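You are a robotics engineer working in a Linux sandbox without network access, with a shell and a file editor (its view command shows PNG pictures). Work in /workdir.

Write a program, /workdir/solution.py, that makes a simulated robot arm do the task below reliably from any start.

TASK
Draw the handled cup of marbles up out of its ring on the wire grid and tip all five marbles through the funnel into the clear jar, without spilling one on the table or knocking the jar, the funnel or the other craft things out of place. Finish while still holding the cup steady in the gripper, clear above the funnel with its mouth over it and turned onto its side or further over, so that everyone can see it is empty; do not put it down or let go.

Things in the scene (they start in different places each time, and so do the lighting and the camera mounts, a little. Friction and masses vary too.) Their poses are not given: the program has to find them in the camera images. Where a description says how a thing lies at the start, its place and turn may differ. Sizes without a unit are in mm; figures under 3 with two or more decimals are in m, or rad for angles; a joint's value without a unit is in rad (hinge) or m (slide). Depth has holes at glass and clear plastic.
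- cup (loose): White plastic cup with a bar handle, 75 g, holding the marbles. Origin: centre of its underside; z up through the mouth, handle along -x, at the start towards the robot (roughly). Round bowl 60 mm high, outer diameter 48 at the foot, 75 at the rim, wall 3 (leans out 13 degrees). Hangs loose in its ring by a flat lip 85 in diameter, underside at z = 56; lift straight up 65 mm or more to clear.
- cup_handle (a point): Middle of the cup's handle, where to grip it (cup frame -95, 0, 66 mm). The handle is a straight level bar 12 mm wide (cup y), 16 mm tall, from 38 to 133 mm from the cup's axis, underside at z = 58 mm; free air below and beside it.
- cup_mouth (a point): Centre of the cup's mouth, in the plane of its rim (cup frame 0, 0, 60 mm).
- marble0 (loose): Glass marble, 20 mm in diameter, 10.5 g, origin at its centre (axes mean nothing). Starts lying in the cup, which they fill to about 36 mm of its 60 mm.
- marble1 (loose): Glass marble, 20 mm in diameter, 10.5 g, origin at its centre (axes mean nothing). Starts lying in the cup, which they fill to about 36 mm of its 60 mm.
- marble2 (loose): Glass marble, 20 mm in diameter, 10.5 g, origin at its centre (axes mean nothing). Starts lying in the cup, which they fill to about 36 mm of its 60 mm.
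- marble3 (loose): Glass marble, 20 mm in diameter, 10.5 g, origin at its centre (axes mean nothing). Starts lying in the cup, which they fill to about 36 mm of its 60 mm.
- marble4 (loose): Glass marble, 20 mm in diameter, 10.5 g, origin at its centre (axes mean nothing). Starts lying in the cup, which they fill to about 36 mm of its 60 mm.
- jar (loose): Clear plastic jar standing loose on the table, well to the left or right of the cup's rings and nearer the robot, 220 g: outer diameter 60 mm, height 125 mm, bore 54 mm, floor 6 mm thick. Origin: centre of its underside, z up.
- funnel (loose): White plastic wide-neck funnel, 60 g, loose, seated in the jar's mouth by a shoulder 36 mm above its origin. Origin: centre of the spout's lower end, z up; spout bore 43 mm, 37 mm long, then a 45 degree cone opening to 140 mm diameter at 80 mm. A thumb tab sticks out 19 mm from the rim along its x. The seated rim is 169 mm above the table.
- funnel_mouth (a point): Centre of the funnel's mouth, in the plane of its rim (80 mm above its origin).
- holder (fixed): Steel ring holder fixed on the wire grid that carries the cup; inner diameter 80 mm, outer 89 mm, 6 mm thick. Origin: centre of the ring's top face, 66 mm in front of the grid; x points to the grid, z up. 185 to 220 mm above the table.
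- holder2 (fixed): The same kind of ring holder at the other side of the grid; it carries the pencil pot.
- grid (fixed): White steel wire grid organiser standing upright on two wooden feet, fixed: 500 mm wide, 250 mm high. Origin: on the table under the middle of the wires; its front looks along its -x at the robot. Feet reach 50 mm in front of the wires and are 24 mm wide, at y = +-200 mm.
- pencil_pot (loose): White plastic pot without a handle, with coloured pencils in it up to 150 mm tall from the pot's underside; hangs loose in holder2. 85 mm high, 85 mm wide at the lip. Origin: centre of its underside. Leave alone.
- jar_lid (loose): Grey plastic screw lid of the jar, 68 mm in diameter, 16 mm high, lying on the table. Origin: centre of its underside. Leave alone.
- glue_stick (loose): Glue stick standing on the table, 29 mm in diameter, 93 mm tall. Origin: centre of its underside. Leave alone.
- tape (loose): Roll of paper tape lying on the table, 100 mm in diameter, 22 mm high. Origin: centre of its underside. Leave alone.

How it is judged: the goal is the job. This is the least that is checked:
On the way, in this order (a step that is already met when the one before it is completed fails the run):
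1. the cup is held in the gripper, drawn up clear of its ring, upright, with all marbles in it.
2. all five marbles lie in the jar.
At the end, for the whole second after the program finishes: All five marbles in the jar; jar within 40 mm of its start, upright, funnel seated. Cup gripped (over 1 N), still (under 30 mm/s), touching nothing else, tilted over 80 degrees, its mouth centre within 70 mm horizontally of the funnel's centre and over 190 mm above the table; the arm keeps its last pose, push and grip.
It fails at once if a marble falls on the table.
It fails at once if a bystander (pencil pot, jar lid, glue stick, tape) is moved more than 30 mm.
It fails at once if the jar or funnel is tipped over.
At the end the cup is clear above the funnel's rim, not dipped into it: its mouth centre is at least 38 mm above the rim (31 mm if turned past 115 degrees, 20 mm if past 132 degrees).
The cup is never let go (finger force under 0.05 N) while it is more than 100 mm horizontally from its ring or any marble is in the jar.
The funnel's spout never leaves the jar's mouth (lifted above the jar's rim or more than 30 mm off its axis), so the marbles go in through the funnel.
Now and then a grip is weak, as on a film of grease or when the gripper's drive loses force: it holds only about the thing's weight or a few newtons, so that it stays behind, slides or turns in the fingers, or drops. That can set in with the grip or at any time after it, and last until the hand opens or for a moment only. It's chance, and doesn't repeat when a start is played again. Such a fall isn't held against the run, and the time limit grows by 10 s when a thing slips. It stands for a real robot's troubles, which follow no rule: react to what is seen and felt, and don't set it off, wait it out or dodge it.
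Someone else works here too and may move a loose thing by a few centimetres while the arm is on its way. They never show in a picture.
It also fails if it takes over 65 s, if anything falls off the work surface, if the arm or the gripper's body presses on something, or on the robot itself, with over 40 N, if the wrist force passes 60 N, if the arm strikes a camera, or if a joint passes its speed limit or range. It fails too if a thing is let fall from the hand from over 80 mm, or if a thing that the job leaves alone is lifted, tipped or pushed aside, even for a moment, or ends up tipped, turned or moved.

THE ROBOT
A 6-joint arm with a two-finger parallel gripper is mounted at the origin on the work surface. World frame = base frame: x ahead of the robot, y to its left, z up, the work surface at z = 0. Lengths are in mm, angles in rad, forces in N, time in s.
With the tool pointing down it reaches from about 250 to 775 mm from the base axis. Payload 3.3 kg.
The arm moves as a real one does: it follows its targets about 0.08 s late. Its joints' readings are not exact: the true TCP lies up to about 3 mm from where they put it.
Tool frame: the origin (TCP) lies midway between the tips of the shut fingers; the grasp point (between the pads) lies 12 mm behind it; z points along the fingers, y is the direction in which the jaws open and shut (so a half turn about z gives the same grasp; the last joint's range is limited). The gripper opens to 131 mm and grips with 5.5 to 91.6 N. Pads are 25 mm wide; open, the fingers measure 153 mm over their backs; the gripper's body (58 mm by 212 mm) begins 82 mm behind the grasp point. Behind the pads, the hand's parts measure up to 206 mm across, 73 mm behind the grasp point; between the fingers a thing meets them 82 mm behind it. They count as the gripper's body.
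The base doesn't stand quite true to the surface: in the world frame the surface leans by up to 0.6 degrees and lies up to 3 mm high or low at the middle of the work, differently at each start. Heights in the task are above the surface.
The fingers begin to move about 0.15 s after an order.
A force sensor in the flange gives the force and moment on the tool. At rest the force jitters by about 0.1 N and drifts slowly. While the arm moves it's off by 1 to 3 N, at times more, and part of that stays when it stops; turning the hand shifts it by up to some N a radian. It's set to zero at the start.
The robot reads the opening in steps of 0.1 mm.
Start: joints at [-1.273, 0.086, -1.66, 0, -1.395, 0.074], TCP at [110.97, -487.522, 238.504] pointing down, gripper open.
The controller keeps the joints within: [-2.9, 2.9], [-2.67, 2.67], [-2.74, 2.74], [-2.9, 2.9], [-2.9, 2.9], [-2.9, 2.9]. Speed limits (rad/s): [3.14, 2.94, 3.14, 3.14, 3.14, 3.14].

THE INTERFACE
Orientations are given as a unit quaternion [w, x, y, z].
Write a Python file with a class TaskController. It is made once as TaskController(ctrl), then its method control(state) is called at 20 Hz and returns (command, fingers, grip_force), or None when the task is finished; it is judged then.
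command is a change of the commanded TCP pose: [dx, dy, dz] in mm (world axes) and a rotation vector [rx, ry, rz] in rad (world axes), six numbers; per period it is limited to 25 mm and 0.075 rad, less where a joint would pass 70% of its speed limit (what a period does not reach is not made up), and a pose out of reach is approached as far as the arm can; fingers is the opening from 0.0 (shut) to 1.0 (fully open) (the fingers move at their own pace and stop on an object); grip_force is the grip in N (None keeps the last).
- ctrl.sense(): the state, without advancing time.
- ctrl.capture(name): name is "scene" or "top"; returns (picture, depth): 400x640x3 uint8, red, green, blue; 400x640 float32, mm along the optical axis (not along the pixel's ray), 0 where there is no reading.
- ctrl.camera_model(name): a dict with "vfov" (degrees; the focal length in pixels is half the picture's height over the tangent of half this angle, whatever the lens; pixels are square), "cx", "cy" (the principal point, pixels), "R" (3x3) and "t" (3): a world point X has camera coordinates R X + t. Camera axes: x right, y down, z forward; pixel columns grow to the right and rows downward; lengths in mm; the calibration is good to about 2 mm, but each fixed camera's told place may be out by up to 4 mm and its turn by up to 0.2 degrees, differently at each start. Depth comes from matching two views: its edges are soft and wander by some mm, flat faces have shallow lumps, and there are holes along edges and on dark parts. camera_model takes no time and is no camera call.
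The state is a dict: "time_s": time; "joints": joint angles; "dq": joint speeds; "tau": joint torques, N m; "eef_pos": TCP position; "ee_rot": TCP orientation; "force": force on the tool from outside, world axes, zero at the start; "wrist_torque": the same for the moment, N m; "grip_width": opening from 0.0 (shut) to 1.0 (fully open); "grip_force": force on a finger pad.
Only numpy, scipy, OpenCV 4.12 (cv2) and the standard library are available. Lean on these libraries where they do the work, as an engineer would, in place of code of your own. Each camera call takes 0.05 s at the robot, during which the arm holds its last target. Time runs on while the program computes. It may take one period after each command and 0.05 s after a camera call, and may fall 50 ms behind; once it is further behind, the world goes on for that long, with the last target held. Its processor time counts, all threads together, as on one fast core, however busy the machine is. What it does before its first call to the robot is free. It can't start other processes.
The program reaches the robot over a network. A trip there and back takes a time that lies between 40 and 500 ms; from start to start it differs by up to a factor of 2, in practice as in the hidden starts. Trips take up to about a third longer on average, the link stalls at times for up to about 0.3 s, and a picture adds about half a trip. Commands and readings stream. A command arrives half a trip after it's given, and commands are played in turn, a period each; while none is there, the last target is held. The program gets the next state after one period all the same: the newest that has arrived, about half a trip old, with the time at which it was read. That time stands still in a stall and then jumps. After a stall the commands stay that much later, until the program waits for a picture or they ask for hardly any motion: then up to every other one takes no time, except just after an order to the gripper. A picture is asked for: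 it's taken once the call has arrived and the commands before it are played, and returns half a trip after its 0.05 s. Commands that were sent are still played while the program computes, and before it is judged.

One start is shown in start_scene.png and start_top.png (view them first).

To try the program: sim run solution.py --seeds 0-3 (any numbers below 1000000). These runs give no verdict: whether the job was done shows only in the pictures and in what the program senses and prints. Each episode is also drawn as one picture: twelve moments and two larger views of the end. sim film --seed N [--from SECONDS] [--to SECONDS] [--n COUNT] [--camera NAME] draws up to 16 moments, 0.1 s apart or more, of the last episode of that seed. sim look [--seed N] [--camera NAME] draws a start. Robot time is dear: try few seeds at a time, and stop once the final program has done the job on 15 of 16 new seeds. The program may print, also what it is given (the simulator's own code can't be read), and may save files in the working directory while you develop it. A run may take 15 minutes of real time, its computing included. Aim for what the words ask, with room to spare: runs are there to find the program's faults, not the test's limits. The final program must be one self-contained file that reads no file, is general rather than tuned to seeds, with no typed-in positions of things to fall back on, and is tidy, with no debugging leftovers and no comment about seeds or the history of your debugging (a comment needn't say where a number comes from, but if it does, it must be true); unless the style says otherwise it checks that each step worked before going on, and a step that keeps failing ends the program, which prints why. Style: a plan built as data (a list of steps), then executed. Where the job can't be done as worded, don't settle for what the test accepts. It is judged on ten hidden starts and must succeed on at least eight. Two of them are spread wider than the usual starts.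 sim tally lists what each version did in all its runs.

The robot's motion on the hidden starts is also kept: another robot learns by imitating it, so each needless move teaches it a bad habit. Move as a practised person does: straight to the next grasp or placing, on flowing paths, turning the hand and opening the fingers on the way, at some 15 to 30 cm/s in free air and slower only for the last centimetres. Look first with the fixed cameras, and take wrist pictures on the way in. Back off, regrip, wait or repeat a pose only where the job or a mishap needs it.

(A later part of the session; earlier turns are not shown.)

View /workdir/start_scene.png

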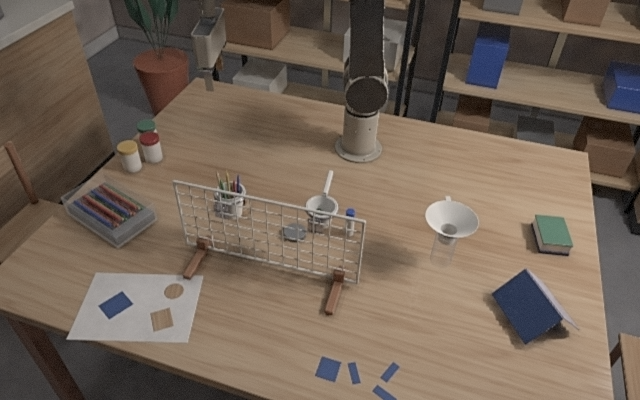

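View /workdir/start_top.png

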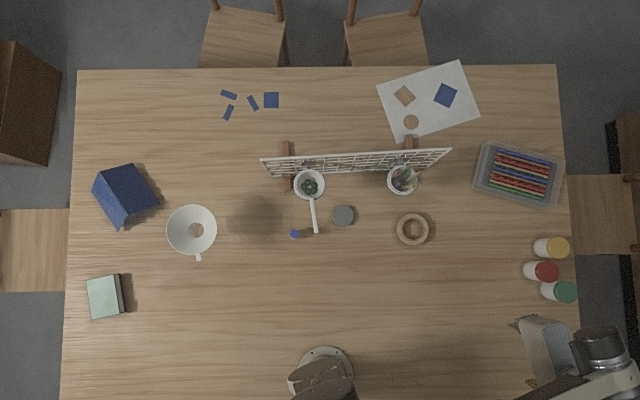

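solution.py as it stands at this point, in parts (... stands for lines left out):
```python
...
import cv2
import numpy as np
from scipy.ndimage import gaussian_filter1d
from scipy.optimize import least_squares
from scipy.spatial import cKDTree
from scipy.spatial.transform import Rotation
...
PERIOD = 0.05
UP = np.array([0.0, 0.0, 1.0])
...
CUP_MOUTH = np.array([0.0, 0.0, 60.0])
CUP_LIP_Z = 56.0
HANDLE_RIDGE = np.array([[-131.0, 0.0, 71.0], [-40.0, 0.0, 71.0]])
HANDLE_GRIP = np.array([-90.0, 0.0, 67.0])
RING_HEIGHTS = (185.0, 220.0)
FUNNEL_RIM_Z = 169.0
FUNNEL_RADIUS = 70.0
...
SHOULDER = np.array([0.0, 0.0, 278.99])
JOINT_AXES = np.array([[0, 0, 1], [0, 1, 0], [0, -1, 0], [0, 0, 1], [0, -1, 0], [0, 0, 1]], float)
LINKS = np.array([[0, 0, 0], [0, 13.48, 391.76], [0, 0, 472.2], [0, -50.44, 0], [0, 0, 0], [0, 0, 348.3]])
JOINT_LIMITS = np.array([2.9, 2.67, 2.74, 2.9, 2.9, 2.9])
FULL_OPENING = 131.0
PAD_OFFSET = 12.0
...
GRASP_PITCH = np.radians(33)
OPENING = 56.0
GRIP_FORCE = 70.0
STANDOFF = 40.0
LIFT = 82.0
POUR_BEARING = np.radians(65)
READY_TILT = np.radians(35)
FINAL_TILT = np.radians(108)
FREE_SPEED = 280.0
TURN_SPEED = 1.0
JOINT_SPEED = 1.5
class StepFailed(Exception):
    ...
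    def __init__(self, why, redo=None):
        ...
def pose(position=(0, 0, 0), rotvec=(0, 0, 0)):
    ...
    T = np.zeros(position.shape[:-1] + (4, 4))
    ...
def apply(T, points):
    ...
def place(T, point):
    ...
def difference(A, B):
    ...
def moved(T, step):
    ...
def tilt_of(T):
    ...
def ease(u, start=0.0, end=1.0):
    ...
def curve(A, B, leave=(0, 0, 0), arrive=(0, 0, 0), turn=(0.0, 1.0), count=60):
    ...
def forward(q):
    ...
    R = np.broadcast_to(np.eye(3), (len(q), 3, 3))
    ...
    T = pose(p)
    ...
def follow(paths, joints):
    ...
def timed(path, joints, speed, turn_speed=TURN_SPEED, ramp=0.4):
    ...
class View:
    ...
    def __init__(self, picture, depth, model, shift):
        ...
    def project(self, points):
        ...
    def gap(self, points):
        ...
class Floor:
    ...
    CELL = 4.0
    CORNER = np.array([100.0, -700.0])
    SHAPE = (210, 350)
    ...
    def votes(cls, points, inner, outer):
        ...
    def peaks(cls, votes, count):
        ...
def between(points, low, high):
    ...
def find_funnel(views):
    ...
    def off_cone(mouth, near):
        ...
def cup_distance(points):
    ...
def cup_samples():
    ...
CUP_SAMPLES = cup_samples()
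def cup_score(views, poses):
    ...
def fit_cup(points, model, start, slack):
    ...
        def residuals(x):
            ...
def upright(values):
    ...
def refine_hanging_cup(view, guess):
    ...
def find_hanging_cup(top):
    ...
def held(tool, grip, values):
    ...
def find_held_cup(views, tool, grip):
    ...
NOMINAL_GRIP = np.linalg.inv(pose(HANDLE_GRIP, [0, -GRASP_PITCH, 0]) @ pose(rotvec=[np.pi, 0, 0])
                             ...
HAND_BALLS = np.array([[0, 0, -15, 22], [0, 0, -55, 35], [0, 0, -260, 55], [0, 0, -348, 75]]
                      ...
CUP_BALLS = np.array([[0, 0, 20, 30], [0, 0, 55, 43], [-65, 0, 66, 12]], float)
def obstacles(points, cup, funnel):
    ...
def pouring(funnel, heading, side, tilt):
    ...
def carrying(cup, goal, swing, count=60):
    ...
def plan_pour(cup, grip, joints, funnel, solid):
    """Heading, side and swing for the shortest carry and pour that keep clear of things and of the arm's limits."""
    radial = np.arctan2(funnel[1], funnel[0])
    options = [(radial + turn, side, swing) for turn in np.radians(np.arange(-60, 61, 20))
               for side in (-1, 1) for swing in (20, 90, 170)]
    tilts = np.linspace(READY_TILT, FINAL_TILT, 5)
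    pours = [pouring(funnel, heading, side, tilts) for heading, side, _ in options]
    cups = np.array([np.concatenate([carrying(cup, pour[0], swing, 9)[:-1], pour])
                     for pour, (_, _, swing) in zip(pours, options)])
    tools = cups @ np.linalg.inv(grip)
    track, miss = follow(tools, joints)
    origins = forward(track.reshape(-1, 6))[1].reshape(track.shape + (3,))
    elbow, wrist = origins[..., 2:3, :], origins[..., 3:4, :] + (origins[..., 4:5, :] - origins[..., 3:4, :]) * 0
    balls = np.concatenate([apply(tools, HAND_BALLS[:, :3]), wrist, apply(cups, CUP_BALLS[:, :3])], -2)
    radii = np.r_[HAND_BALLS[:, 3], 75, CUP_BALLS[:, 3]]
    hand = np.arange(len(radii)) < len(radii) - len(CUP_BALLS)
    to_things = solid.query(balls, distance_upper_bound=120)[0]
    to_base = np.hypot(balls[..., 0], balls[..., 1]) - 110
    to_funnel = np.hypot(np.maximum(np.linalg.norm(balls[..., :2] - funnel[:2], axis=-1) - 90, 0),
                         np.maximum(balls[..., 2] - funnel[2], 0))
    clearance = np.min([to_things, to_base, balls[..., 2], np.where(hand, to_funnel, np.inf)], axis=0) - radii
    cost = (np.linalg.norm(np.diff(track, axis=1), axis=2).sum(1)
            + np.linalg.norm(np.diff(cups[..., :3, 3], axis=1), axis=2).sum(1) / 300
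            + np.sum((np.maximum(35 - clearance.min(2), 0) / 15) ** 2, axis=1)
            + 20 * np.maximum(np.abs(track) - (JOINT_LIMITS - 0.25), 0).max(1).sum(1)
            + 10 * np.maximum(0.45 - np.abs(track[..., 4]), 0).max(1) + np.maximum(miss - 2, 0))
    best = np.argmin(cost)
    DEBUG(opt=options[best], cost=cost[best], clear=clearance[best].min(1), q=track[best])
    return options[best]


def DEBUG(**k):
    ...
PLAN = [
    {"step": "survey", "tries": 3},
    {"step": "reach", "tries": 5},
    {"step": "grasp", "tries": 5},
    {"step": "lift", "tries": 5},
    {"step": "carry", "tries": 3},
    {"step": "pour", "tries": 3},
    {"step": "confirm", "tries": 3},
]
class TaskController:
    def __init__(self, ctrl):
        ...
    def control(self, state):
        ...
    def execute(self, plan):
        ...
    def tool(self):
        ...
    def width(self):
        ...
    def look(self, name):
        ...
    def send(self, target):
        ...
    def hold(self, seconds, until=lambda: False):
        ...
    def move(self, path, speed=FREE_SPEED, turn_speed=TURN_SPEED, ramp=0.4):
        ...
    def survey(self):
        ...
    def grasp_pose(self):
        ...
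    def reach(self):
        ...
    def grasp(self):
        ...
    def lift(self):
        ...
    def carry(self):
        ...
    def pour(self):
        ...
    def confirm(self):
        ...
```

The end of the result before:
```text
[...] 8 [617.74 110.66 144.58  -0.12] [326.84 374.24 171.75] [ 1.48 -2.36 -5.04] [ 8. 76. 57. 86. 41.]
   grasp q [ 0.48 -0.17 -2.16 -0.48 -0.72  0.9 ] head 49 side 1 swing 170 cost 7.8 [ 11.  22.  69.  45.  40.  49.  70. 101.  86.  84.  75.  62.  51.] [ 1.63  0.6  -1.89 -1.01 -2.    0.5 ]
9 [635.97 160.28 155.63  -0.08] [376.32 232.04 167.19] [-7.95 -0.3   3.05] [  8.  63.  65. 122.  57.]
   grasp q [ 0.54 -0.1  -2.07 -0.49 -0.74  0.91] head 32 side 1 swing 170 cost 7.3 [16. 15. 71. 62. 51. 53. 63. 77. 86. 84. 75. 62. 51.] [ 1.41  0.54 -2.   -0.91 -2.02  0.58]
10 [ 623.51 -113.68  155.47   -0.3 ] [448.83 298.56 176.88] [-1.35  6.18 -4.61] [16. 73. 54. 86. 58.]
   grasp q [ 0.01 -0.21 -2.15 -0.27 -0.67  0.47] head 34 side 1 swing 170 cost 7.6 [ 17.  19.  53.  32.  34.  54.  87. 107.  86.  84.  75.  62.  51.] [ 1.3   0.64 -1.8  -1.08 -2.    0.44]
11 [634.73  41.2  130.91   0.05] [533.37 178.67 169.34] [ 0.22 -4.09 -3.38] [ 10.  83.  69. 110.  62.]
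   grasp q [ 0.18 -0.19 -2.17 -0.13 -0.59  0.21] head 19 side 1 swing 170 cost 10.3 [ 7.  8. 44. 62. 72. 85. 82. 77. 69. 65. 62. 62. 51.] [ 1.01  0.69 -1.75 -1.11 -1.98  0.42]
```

```bash
cd /workdir; mkdir -p logs; cat > tail.py <<'E'

import pickle, time as _t
np.set_printoptions(precision=2,suppress=True,linewidth=200)
def DEBUG(**k):
    k.pop('q',None); print(' '.join(f'{a}={np.round(b,2) if isinstance(b,(float,np.ndarray,tuple)) else b}' for a,b in k.items()))
_Base=TaskController
class _Spy:
    def __init__(s,c,o): s.c=c; s.o=o
    def sense(s): return s.c.sense()
    def camera_model(s,n): return s.c.camera_model(n)
    def capture(s,n):
        r=s.c.capture(n); s.o._pics.append((n,r,s.c.camera_model(n),len(s.o._log),s.o.target.copy())); return r
class TaskController(_Base):
    def __init__(s,c):
        s._log=[]; s._pics=[]; s._id='%d'%(_t.time()*1000%1e9); print('LOG',s._id); super().__init__(_Spy(c,s))
    def control(s,st):
        try: o=super().control(st)
        except Exception:
            import traceback; print(traceback.format_exc()); o=None
        s._log.append((st,s.target.copy(),o))
        if o is None: pickle.dump((s._log,s._pics,{k:v for k,v in s.__dict__.items() if isinstance(v,(np.ndarray,dict,float,int))}),open('/workdir/logs/%s.pkl'%s._id,'wb'))
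        return o
E
sed -i 's/np.maximum(35 - clearance.min(2), 0) \/ 15/np.maximum(30 - clearance.min(2), 0) \/ 15/' solution.py
cat solution.py tail.py > dev.py; sim run dev.py --seeds 0-3
```

```text
seed 0: ran (15.94 s, 0.72 s of it while the program computed)
  peaks (forces smoothed over 0.04 s; joint_speed as a share of its limit): {'wrist_N': 2.88, 'joint_speed': 0.49}
  printed:
    LOG 218884964
    step=survey t=0.0
    hanging=[563.71 -76.09 154.4    0.17] funnel=[474.29 258.13 175.76] shift=[ 6.45 -1.   -6.87] table=3.76611328125
    step=reach t=0.0
    again=[ 0.53  0.45 -0.44  0.01] score=0.63 funnel=[473.16 258.27 175.03]
    step=grasp t=3.7
    width=11.58 force=69.59
    step=lift t=5.5
    held=[ 1.83  1.99  2.45  0.   -0.    0.  ] score=0.43 funnel=[473.85 257.88 174.53]
    step=carry t=6.52
    opt=[ 0.5  1.  90. ] cost=6.6 clear=[16.26 15.57 42.17 29.89 35.13 31.94 31.58 42.92 58.7  53.7  50.85 50.37 51.31]
    held=[ 1.56 -2.48  3.23 -0.    0.   -0.  ] score=0.34 funnel=[475.64 258.32 175.73]
    step=pour t=8.91
    step=confirm t=13.3
    held=[2.35 2.19 3.33 0.01 0.01 0.02] score=0.24 funnel=[475.16 256.62 175.72]
    Done.
seed 1: ran (15.0 s, 0.53 s of it while the program computed)
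  peaks (forces smoothed over 0.04 s; joint_speed as a share of its limit): {'wrist_N': 7.79, 'joint_speed': 0.37}
  printed:
    LOG 218885276
    step=survey t=0.0
    hanging=[599.06 -56.02 155.41  -0.17] funnel=[ 553.17 -365.68  167.21] shift=[-4.7   4.99 -0.27] table=-1.2586669921875
    step=reach t=0.0
    again=[-1.91  0.61  0.77  0.  ] score=0.44 funnel=[ 552.43 -366.15  167.16]
    step=grasp t=3.48
    width=12.21 force=67.0
    step=lift t=5.12
    held=[ 2.49  5.93  2.92  0.    0.01 -0.  ] score=0.14 funnel=[ 553.34 -365.14  167.35]
    step=carry t=6.12
    opt=[-0.58 -1.   20.  ] cost=7.66 clear=[  7.17  15.33  23.9   44.07  63.49  85.05 121.26 103.1   86.13  84.2   75.1   62.45  51.32]
    held=[-1.77  7.45 -1.93  0.01  0.02  0.01] score=-0.03 funnel=[ 555.31 -365.98  166.87]
    step=pour t=8.23
    step=confirm t=12.43
    held=[-0.09  7.56 -4.45  0.01 -0.01  0.03] score=0.01 funnel=[ 554.42 -365.86  166.07]
    Done.
seed 2: ran (15.75 s, 0.68 s of it while the program computed)
  peaks (forces smoothed over 0.04 s; joint_speed as a share of its limit): {'wrist_N': 2.85, 'joint_speed': 0.34}
  printed:
    LOG 218885214
    step=survey t=0.0
    hanging=[640.34 -78.59 137.42   0.28] funnel=[540.21 375.61 175.12] shift=[ 6.33 -1.67  5.57] table=1.75927734375
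    step=reach t=0.0
    again=[-0.07 -0.28  0.5  -0.01] score=0.49 funnel=[540.45 375.48 174.24]
    step=grasp t=3.8
    width=11.58 force=69.57
    step=lift t=5.48
    held=[-0.32  0.71  2.13 -0.    0.01  0.  ] score=0.35 funnel=[539.98 376.06 174.32]
    step=carry t=6.48
    opt=[ 0.96  1.   90.  ] cost=6.83 clear=[ 13.2   23.07  53.7   32.68  24.75  37.6   63.6  109.85  86.13  84.2   75.1   62.45  51.32]
    held=[ 4.34 -1.95  4.17  0.02 -0.01  0.01] score=0.17 funnel=[541.62 375.69 175.55]
    step=pour t=9.16
    step=confirm t=13.35
    held=[3.28 3.05 6.03 0.01 0.02 0.04] score=0.17 funnel=[541.39 375.05 175.28]
    Done.
seed 3: ran (15.5 s, 0.58 s of it while the program computed)
  peaks (forces smoothed over 0.04 s; joint_speed as a share of its limit): {'wrist_N': 2.76, 'joint_speed': 0.42}
  printed:
    LOG 218884968
    step=survey t=0.0
    hanging=[567.59 -64.32 148.63  -0.13] funnel=[ 567.05 -272.03  172.4 ] shift=[-1.24 -0.6   3.06] table=2.51904296875
    step=reach t=0.0
    again=[-0.79  0.17  0.06 -0.02] score=0.58 funnel=[ 567.7  -272.32  172.65]
    step=grasp t=3.6
    width=11.45 force=69.94
    step=lift t=5.42
    held=[ 0.41 -0.04  4.22 -0.   -0.02  0.  ] score=0.48 funnel=[ 567.77 -271.8   172.56]
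    step=carry t=6.42
    opt=[-0.45 -1.   20.  ] cost=6.16 clear=[13.86 17.37 18.86 25.17 33.82 35.14 33.7  36.42 46.59 43.91 41.86 41.64 41.99]
    held=[-0.67  5.99  2.18  0.    0.    0.  ] score=0.1 funnel=[ 567.59 -271.45  172.89]
    step=pour t=8.38
    step=confirm t=12.82
    held=[-0.33  7.43  6.41  0.   -0.    0.01] score=0.16 funnel=[ 568.04 -273.49  172.42]
    Done.
seed 0 drawn, picture: /workdir/pics/film_17_0.png
seed 1 drawn, picture: /workdir/pics/film_17_1.png
seed 2 drawn, picture: /workdir/pics/film_17_2.png
seed 3 drawn, picture: /workdir/pics/film_17_3.png
4 run
```

View /workdir/pics/film_17_0.png

```bash
cd /workdir; cat > lv.py <<'E'
import sys,pickle,cv2,numpy as np
from solution import *
def load(i): return pickle.load(open(f'/workdir/logs/{i}.pkl','rb'))
def crop(v,p,h=55,f=3):
    r,c,_=v.project(np.array(p)); im=cv2.copyMakeBorder(v.picture[...,::-1],h,h,h,h,0)
    return cv2.resize(im[r:r+2*h,c:c+2*h],None,fx=f,fy=f,interpolation=cv2.INTER_CUBIC)
def sheet(ids,sel=None,h=52,f=3):
    rows=[]
    for i in ids:
        log,pics,S=load(i); row=[]
        for n,r,m,k,T in (pics[2:] if sel is None else pics[sel]):
            v=View(*r,m,S['shifts'][n]); p=place(T@NOMINAL_GRIP,np.array([-20,0,40.]))
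            if k>len(log)-3: p=S['funnel']-[0,0,45]
            row.append(crop(v,p,h,f))
        rows.append(np.hstack(row))
    W=max(r.shape[1] for r in rows)
    cv2.imwrite('z.png',np.vstack([np.pad(r,((0,0),(0,W-r.shape[1]),(0,0))) for r in rows]))
if __name__=='__main__': sheet(sys.argv[1:])
E
python3 lv.py 218884964 218885276 218885214 218884968
cat > lt.py <<'E'
from lv import *
np.set_printoptions(precision=2,suppress=True,linewidth=200)
log,pics,S=load(sys.argv[1]); a,b=map(float,sys.argv[2:4]); step=int(sys.argv[4]) if len(sys.argv)>4 else 1
for st,T,o in log[::step]:
    if a<=st['time_s']<=b:
        R=Rotation.from_quat(np.roll(st['ee_rot'],-1)).as_matrix()
        print('%.2f'%st['time_s'],st['eef_pos'].round(1),'tz %.0f'%T[2,3],'F',st['force'].round(1),'M',(1000*R.T@st['wrist_torque']).round(),'w %.1f g %.1f'%(st['grip_width']*131,st['grip_force']))
E
python3 lt.py 218884964 4.4 7.8; python3 lt.py 218885276 4.4 7 
```

View /workdir/z.png

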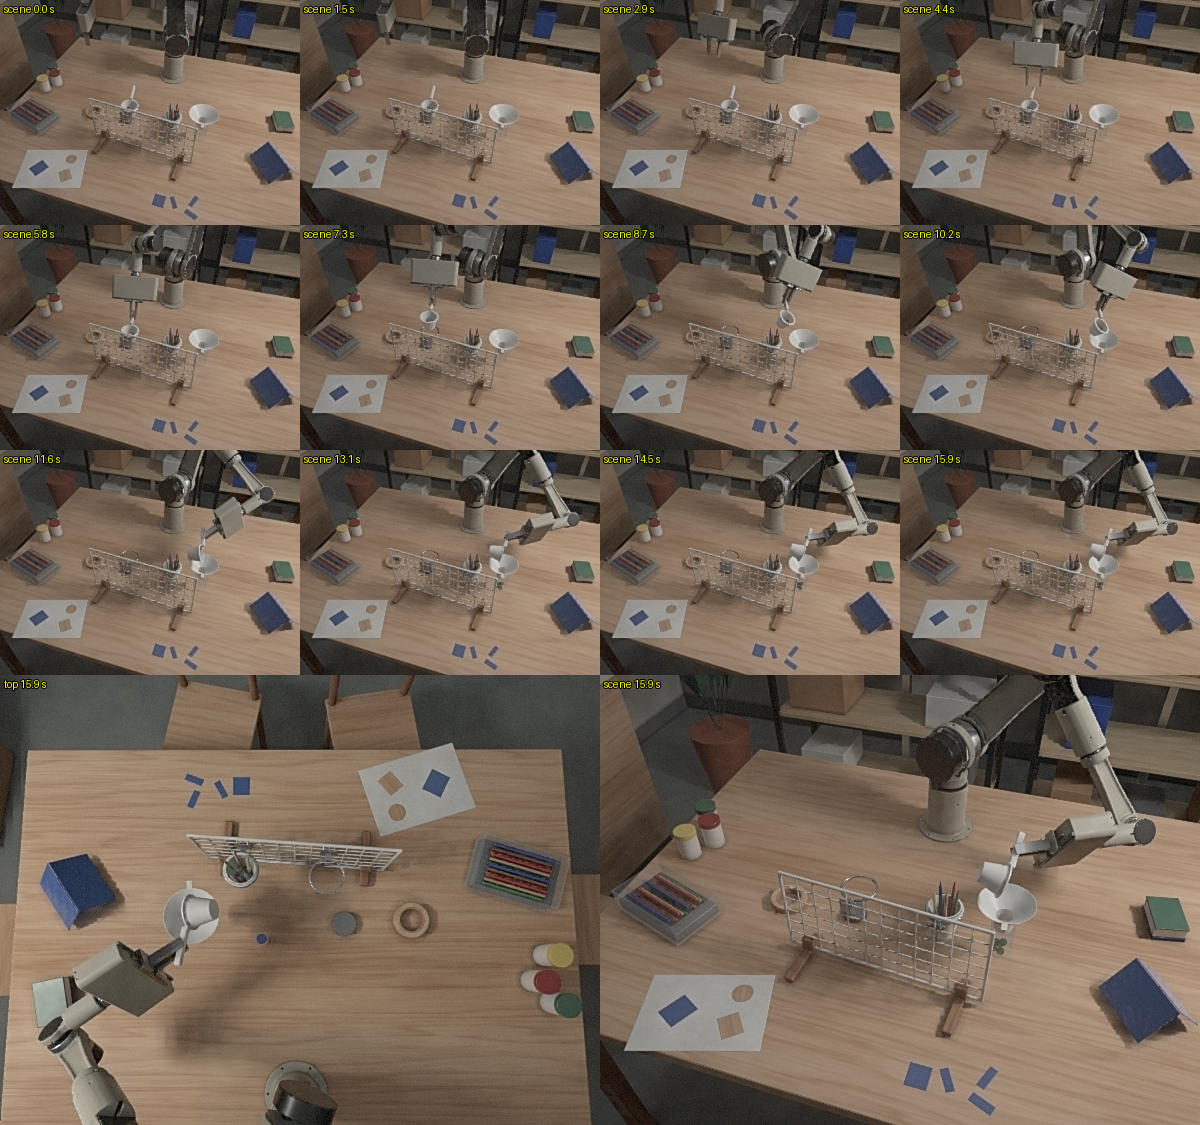

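```text
4.41 [459.8 -94.  245.1] tz 233 F [-4.8 -3.  -2.6] M [ -86. -906.  -61.] w 56.0 g 0.0
4.47 [459.9 -94.  245.2] tz 228 F [-4.9 -3.2 -2.9] M [ -85. -915.  -56.] w 56.0 g 0.0
4.52 [460.  -94.1 245.1] tz 223 F [-4.9 -3.3 -2.7] M [ -70. -914.  -58.] w 56.0 g 0.0
4.57 [460.1 -94.2 245.1] tz 219 F [-4.8 -3.3 -2.5] M [ -57. -922.  -48.] w 56.0 g 0.0
4.59 [460.2 -94.2 245. ] tz 215 F [-4.9 -3.1 -2.7] M [ -68. -922.  -40.] w 56.0 g 0.0
4.67 [461.6 -95.1 244.4] tz 213 F [-5.6 -4.  -2.4] M [ -58. -946.  -58.] w 56.0 g 0.0
4.72 [464.  -95.9 243.1] tz 211 F [-5.7 -3.8 -1.4] M [ -70. -926.  -52.] w 56.0 g 0.0
4.77 [467.3 -96.3 240.6] tz 211 F [-5.8 -4.6 -1. ] M [ -85. -861.  -54.] w 56.0 g 0.0
4.81 [470.  -96.3 237.1] tz 211 F [-4.8 -4.3 -1.4] M [ -83. -844.  -64.] w 56.0 g 0.0
4.87 [473.3 -95.5 230.4] tz 211 F [-4.3 -4.2 -1.7] M [ -84. -888.  -57.] w 56.0 g 0.0
4.92 [475.8 -94.2 224.1] tz 211 F [-4.  -3.2 -2.1] M [ -79. -899.  -40.] w 56.0 g 0.0
4.97 [478.3 -92.7 217.4] tz 211 F [-4.3 -3.8 -3.2] M [ -67. -937.  -52.] w 56.0 g 0.0
5.02 [479.7 -91.9 213.8] tz 211 F [-3.9 -3.7 -3.4] M [ -71. -914.  -45.] w 56.0 g 0.0
5.07 [480.7 -91.3 211. ] tz 211 F [-4.1 -3.7 -3.8] M [ -85. -917.  -61.] w 56.0 g 0.0
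5.08 [480.9 -91.2 210.5] tz 211 F [-4.3 -3.4 -3.5] M [ -72. -914.  -55.] w 56.0 g 0.0
5.13 [481.2 -90.9 210. ] tz 211 F [-5.3 -3.5 -2.9] M [ -66. -925.  -50.] w 56.0 g 0.0
5.21 [481.4 -90.9 210.1] tz 211 F [-5.  -3.6 -2.4] M [ -70. -923.  -49.] w 56.0 g 0.0
5.27 [481.4 -90.9 210.1] tz 211 F [-4.8 -3.7 -2. ] M [ -72. -904.  -48.] w 53.4 g 0.0
5.32 [481.4 -90.9 210.2] tz 211 F [-5.  -3.6 -2.2] M [ -88. -902.  -62.] w 44.9 g 0.0
5.36 [481.5 -90.9 210.3] tz 211 F [-5.  -3.4 -1.9] M [ -82. -902.  -63.] w 36.2 g 0.0
5.41 [481.5 -90.8 210.5] tz 211 F [-5.1 -3.2 -2.3] M [ -57. -908.  -44.] w 25.0 g 0.0
5.45 [481.5 -90.9 210.8] tz 211 F [-5.  -4.1 -2.2] M [-314. -942.  -16.] w 15.5 g 0.7
5.50 [481.6 -90.8 211.1] tz 211 F [-5.1 -4.8 -3.6] M [ -131. -1072.   -52.] w 11.6 g 69.6
5.55 [481.6 -90.8 211.3] tz 212 F [-4.7 -3.3 -3.1] M [  -41. -1133.   -64.] w 11.6 g 69.6
5.58 [481.6 -90.8 211.3] tz 214 F [-4.8 -3.2 -3.7] M [  -47. -1152.   -70.] w 11.6 g 69.6
5.63 [481.5 -90.8 211.4] tz 217 F [-4.9 -3.3 -3.7] M [  -62. -1164.   -59.] w 11.6 g 69.6
5.71 [481.5 -90.8 211.5] tz 222 F [-4.6 -3.6 -3.7] M [  -70. -1174.   -71.] w 11.6 g 69.6
5.78 [481.5 -90.8 211.5] tz 227 F [-4.7 -3.5 -3.5] M [  -81. -1171.   -58.] w 11.6 g 69.6
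5.81 [481.6 -90.8 211.6] tz 233 F [-4.6 -3.1 -3.9] M [  -72. -1174.   -67.] w 11.6 g 69.6
5.87 [481.6 -90.8 211.6] tz 240 F [-4.7 -3.4 -3.7] M [  -82. -1177.   -48.] w 11.6 g 69.6
5.92 [481.6 -90.8 211.8] tz 246 F [-4.4 -3.5 -3.9] M [  -72. -1173.   -57.] w 11.6 g 69.6
5.97 [481.6 -90.8 212.2] tz 252 F [-4.2 -3.7 -3.5] M [  -81. -1170.   -52.] w 11.6 g 69.6
6.01 [481.2 -90.5 212.8] tz 259 F [-4.3 -3.2 -4.6] M [ -120. -1198.   -62.] w 11.6 g 69.6
6.06 [480.2 -89.8 214.6] tz 265 F [-4.6 -2.7 -5.5] M [  -34. -1287.   -43.] w 11.6 g 69.6
6.12 [479.7 -89.8 219.8] tz 271 F [-5.3 -2.8 -5.3] M [  -58. -1275.   -62.] w 11.6 g 69.6
6.17 [480.2 -90.3 226.5] tz 277 F [-5.4 -3.9 -3.9] M [ -105. -1210.   -54.] w 11.6 g 69.6
6.22 [481.  -90.7 234.2] tz 283 F [-4.9 -5.1 -3.5] M [  -91. -1159.   -64.] w 11.6 g 69.6
6.27 [481.6 -90.9 241.8] tz 288 F [-5.7 -4.  -3.8] M [  -89. -1141.   -66.] w 11.6 g 69.6
6.31 [481.9 -90.9 247.8] tz 291 F [-5.6 -4.  -3.8] M [  -81. -1134.   -50.] w 11.6 g 69.6
6.36 [482.  -90.9 254.5] tz 293 F [-4.7 -3.7 -3.8] M [  -85. -1153.   -62.] w 11.6 g 69.6
6.41 [481.9 -90.9 260.7] tz 293 F [-4.9 -3.4 -4.1] M [  -93. -1171.   -64.] w 11.6 g 69.6
6.47 [481.7 -90.8 267.8] tz 293 F [-5.6 -3.7 -4. ] M [  -72. -1182.   -58.] w 11.6 g 69.6
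6.53 [481.7 -90.8 274.9] tz 293 F [-5.4 -4.3 -4.3] M [  -80. -1171.   -55.] w 11.6 g 69.6
7.12 [481.7 -90.8 294.2] tz 293 F [-4.9 -3.2 -4.1] M [  -56. -1175.   -61.] w 11.6 g 69.6
7.17 [481.7 -90.8 294.2] tz 294 F [-4.9 -3.1 -4.1] M [  -59. -1185.   -62.] w 11.6 g 69.6
7.21 [481.7 -90.8 294.2] tz 294 F [-5.1 -3.2 -4.1] M [  -63. -1174.   -64.] w 11.6 g 69.6
7.24 [481.7 -90.8 294.2] tz 294 F [-4.7 -3.  -4.1] M [  -55. -1181.   -73.] w 11.6 g 69.6
7.30 [481.7 -90.8 294.2] tz 295 F [-4.8 -3.  -4.1] M [  -71. -1192.   -58.] w 11.6 g 69.6
7.35 [481.7 -90.8 294.2] tz 295 F [-4.7 -2.8 -3.9] M [  -59. -1179.   -65.] w 11.6 g 69.6
7.40 [481.7 -90.8 294.2] tz 296 F [-4.7 -3.3 -4.2] M [  -90. -1189.   -58.] w 11.6 g 69.6
7.46 [481.6 -90.6 294.7] tz 296 F [-4.3 -3.3 -3.9] M [ -124. -1142.   -59.] w 11.6 g 69.6
7.51 [480.6 -89.6 295.4] tz 297 F [-3.7 -3.5 -3.8] M [ -156. -1074.   -58.] w 11.6 g 69.6
7.56 [478.1 -87.5 295.5] tz 297 F [-3.  -3.7 -3.8] M [ -172. -1071.   -54.] w 11.6 g 69.6
7.61 [473.8 -84.1 295.4] tz 298 F [-3.8 -4.1 -4.5] M [ -171. -1119.   -45.] w 11.6 g 69.6
7.66 [468.4 -79.7 295.3] tz 298 F [-4.4 -4.3 -4.2] M [ -155. -1142.   -62.] w 11.6 g 69.6
7.71 [462.4 -74.3 295.7] tz 298 F [-4.  -3.4 -4.1] M [ -188. -1114.   -44.] w 11.6 g 69.6
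7.75 [456.5 -68.8 296.1] tz 298 F [-4.8 -4.2 -3.4] M [ -207. -1120.   -59.] w 11.6 g 69.6
4.42 [506.7 -38.4 236.1] tz 212 F [-0.2  3.4  2.6] M [  13. -646.  -55.] w 56.0 g 0.0
4.47 [509.9 -39.1 230.8] tz 212 F [-0.3  4.1  1.6] M [  -2. -652.  -54.] w 56.0 g 0.0
4.53 [512.8 -40.1 223.8] tz 212 F [1.2 4.3 1.4] M [  14. -684.  -66.] w 56.0 g 0.0
4.57 [514.3 -40.8 219.1] tz 212 F [1.1 3.7 0.7] M [  -1. -687.  -63.] w 56.0 g 0.0
4.62 [515.3 -41.4 214.3] tz 212 F [0.5 3.4 0.6] M [   1. -717.  -60.] w 56.0 g 0.0
4.67 [516.  -41.8 212.4] tz 212 F [-0.3  3.3  0.4] M [  -5. -720.  -66.] w 56.0 g 0.0
4.72 [516.7 -41.9 211.8] tz 212 F [-0.2  3.8  1. ] M [   1. -689.  -60.] w 56.0 g 0.0
4.78 [517. -42. 212.] tz 212 F [-0.4  4.1  1.9] M [  -3. -651.  -47.] w 56.0 g 0.0
4.83 [517. -42. 212.] tz 212 F [-0.4  4.2  1.3] M [   9. -684.  -70.] w 56.0 g 0.0
4.87 [517. -42. 212.] tz 212 F [-0.3  3.9  1.5] M [   7. -681.  -61.] w 55.7 g 0.0
4.91 [517. -42. 212.] tz 212 F [-0.6  4.   1.5] M [  19. -677.  -56.] w 51.0 g 0.0
4.96 [517. -42. 212.] tz 212 F [-0.8  3.9  1.5] M [   3. -694.  -52.] w 41.5 g 0.0
5.00 [517. -42. 212.] tz 212 F [-0.6  3.8  1.6] M [   3. -679.  -62.] w 32.6 g 0.0
5.08 [516.9 -42.  211.8] tz 212 F [-0.7  4.   1.6] M [ -32. -674.  -63.] w 15.5 g 0.1
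5.12 [516.8 -42.6 211.8] tz 212 F [-1.8 -4.   4.7] M [-1893.  -246.   521.] w 12.2 g 67.0
5.17 [516.8 -43.  212. ] tz 213 F [-2.5 -2.3  3.2] M [-1654.  -525.   448.] w 12.1 g 66.9
5.22 [516.8 -43.1 212.1] tz 215 F [-2.4 -1.8  2.6] M [-1641.  -645.   421.] w 12.1 g 67.0
5.23 [516.8 -43.1 212.1] tz 218 F [-2.5 -1.6  2.6] M [-1658.  -683.   422.] w 12.1 g 67.0
5.32 [516.8 -43.2 212.1] tz 223 F [-2.3 -1.9  2.6] M [-1624.  -684.   421.] w 12.1 g 67.0
5.36 [516.8 -43.2 212.1] tz 228 F [-2.3 -1.6  2.3] M [-1640.  -677.   421.] w 12.1 g 67.0
5.42 [516.8 -43.2 212.1] tz 234 F [-2.2 -1.8  1.8] M [-1632.  -676.   421.] w 12.1 g 67.0
5.47 [516.8 -43.2 212.3] tz 241 F [-2.3 -1.7  1.9] M [-1611.  -712.   418.] w 12.1 g 67.0
5.52 [516.8 -43.2 212.6] tz 247 F [-1.9 -2.1  1.6] M [-1663.  -776.   406.] w 12.1 g 67.0
5.57 [516.6 -43.3 213. ] tz 253 F [ 1.2 -1.2  0.8] M [-1454.  -460.   390.] w 12.1 g 67.0
5.62 [515.6 -43.8 214.5] tz 260 F [ 0.7 -3.1 -0.9] M [-1994.  -306.   521.] w 12.0 g 68.4
5.66 [515.1 -44.1 216.4] tz 266 F [ 0.5 -2.3 -1.6] M [-1565.  -652.   339.] w 11.8 g 68.2
5.72 [514.8 -44.  222.7] tz 272 F [-0.8  1.7 -2.2] M [-965. -964.  188.] w 11.7 g 69.2
5.77 [515.  -43.6 228.1] tz 278 F [-0.8  3.9 -1.8] M [  -19. -1049.   -59.] w 11.7 g 69.2
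5.82 [515.5 -43.4 235.7] tz 284 F [-1.2  4.1 -1.5] M [  23. -997.  -62.] w 11.7 g 69.2
5.87 [516.2 -43.3 243.6] tz 289 F [ 0.   3.9 -0.1] M [  15. -940.  -57.] w 11.7 g 69.2
5.92 [516.7 -43.4 251.1] tz 292 F [-1.2  4.3 -0.6] M [   9. -931.  -59.] w 11.7 g 69.2
5.97 [516.8 -43.4 259. ] tz 294 F [-1.9  3.4 -0.6] M [   7. -965.  -52.] w 11.7 g 69.2
6.03 [516.8 -43.4 265.5] tz 294 F [-0.2  3.5 -0.5] M [  -1. -970.  -63.] w 11.7 g 69.2
6.08 [516.7 -43.4 271.9] tz 294 F [-0.1  2.9  0.6] M [   9. -979.  -61.] w 11.7 g 69.2
6.12 [516.8 -43.4 278.3] tz 294 F [-0.4  4.4 -0.4] M [   7. -966.  -55.] w 11.7 g 69.2
6.65 [517.  -42.  295.2] tz 294 F [-0.4  3.9 -0.4] M [  17. -967.  -61.] w 11.7 g 69.2
6.70 [517.  -42.  295.2] tz 295 F [-0.5  3.7 -0.4] M [   5. -967.  -58.] w 11.7 g 69.2
6.75 [517.  -42.  295.2] tz 295 F [-0.3  4.  -0.4] M [   6. -961.  -66.] w 11.7 g 69.2
6.79 [517.  -42.  295.2] tz 295 F [-0.1  3.8 -0.4] M [   9. -968.  -60.] w 11.7 g 69.2
6.84 [517.  -42.  295.2] tz 295 F [-0.6  3.8 -0.4] M [  12. -970.  -69.] w 11.7 g 69.2
6.89 [517.  -42.  295.2] tz 296 F [-0.5  3.7 -0.3] M [  12. -978.  -69.] w 11.7 g 69.2
6.95 [517.  -41.8 295.1] tz 296 F [-0.6  3.9 -0.3] M [ -17. -964.  -59.] w 11.7 g 69.2
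7.00 [516.9 -41.6 295.1] tz 296 F [ 0.   4.6 -0.4] M [  99. -974.  -60.] w 11.7 g 69.2
```

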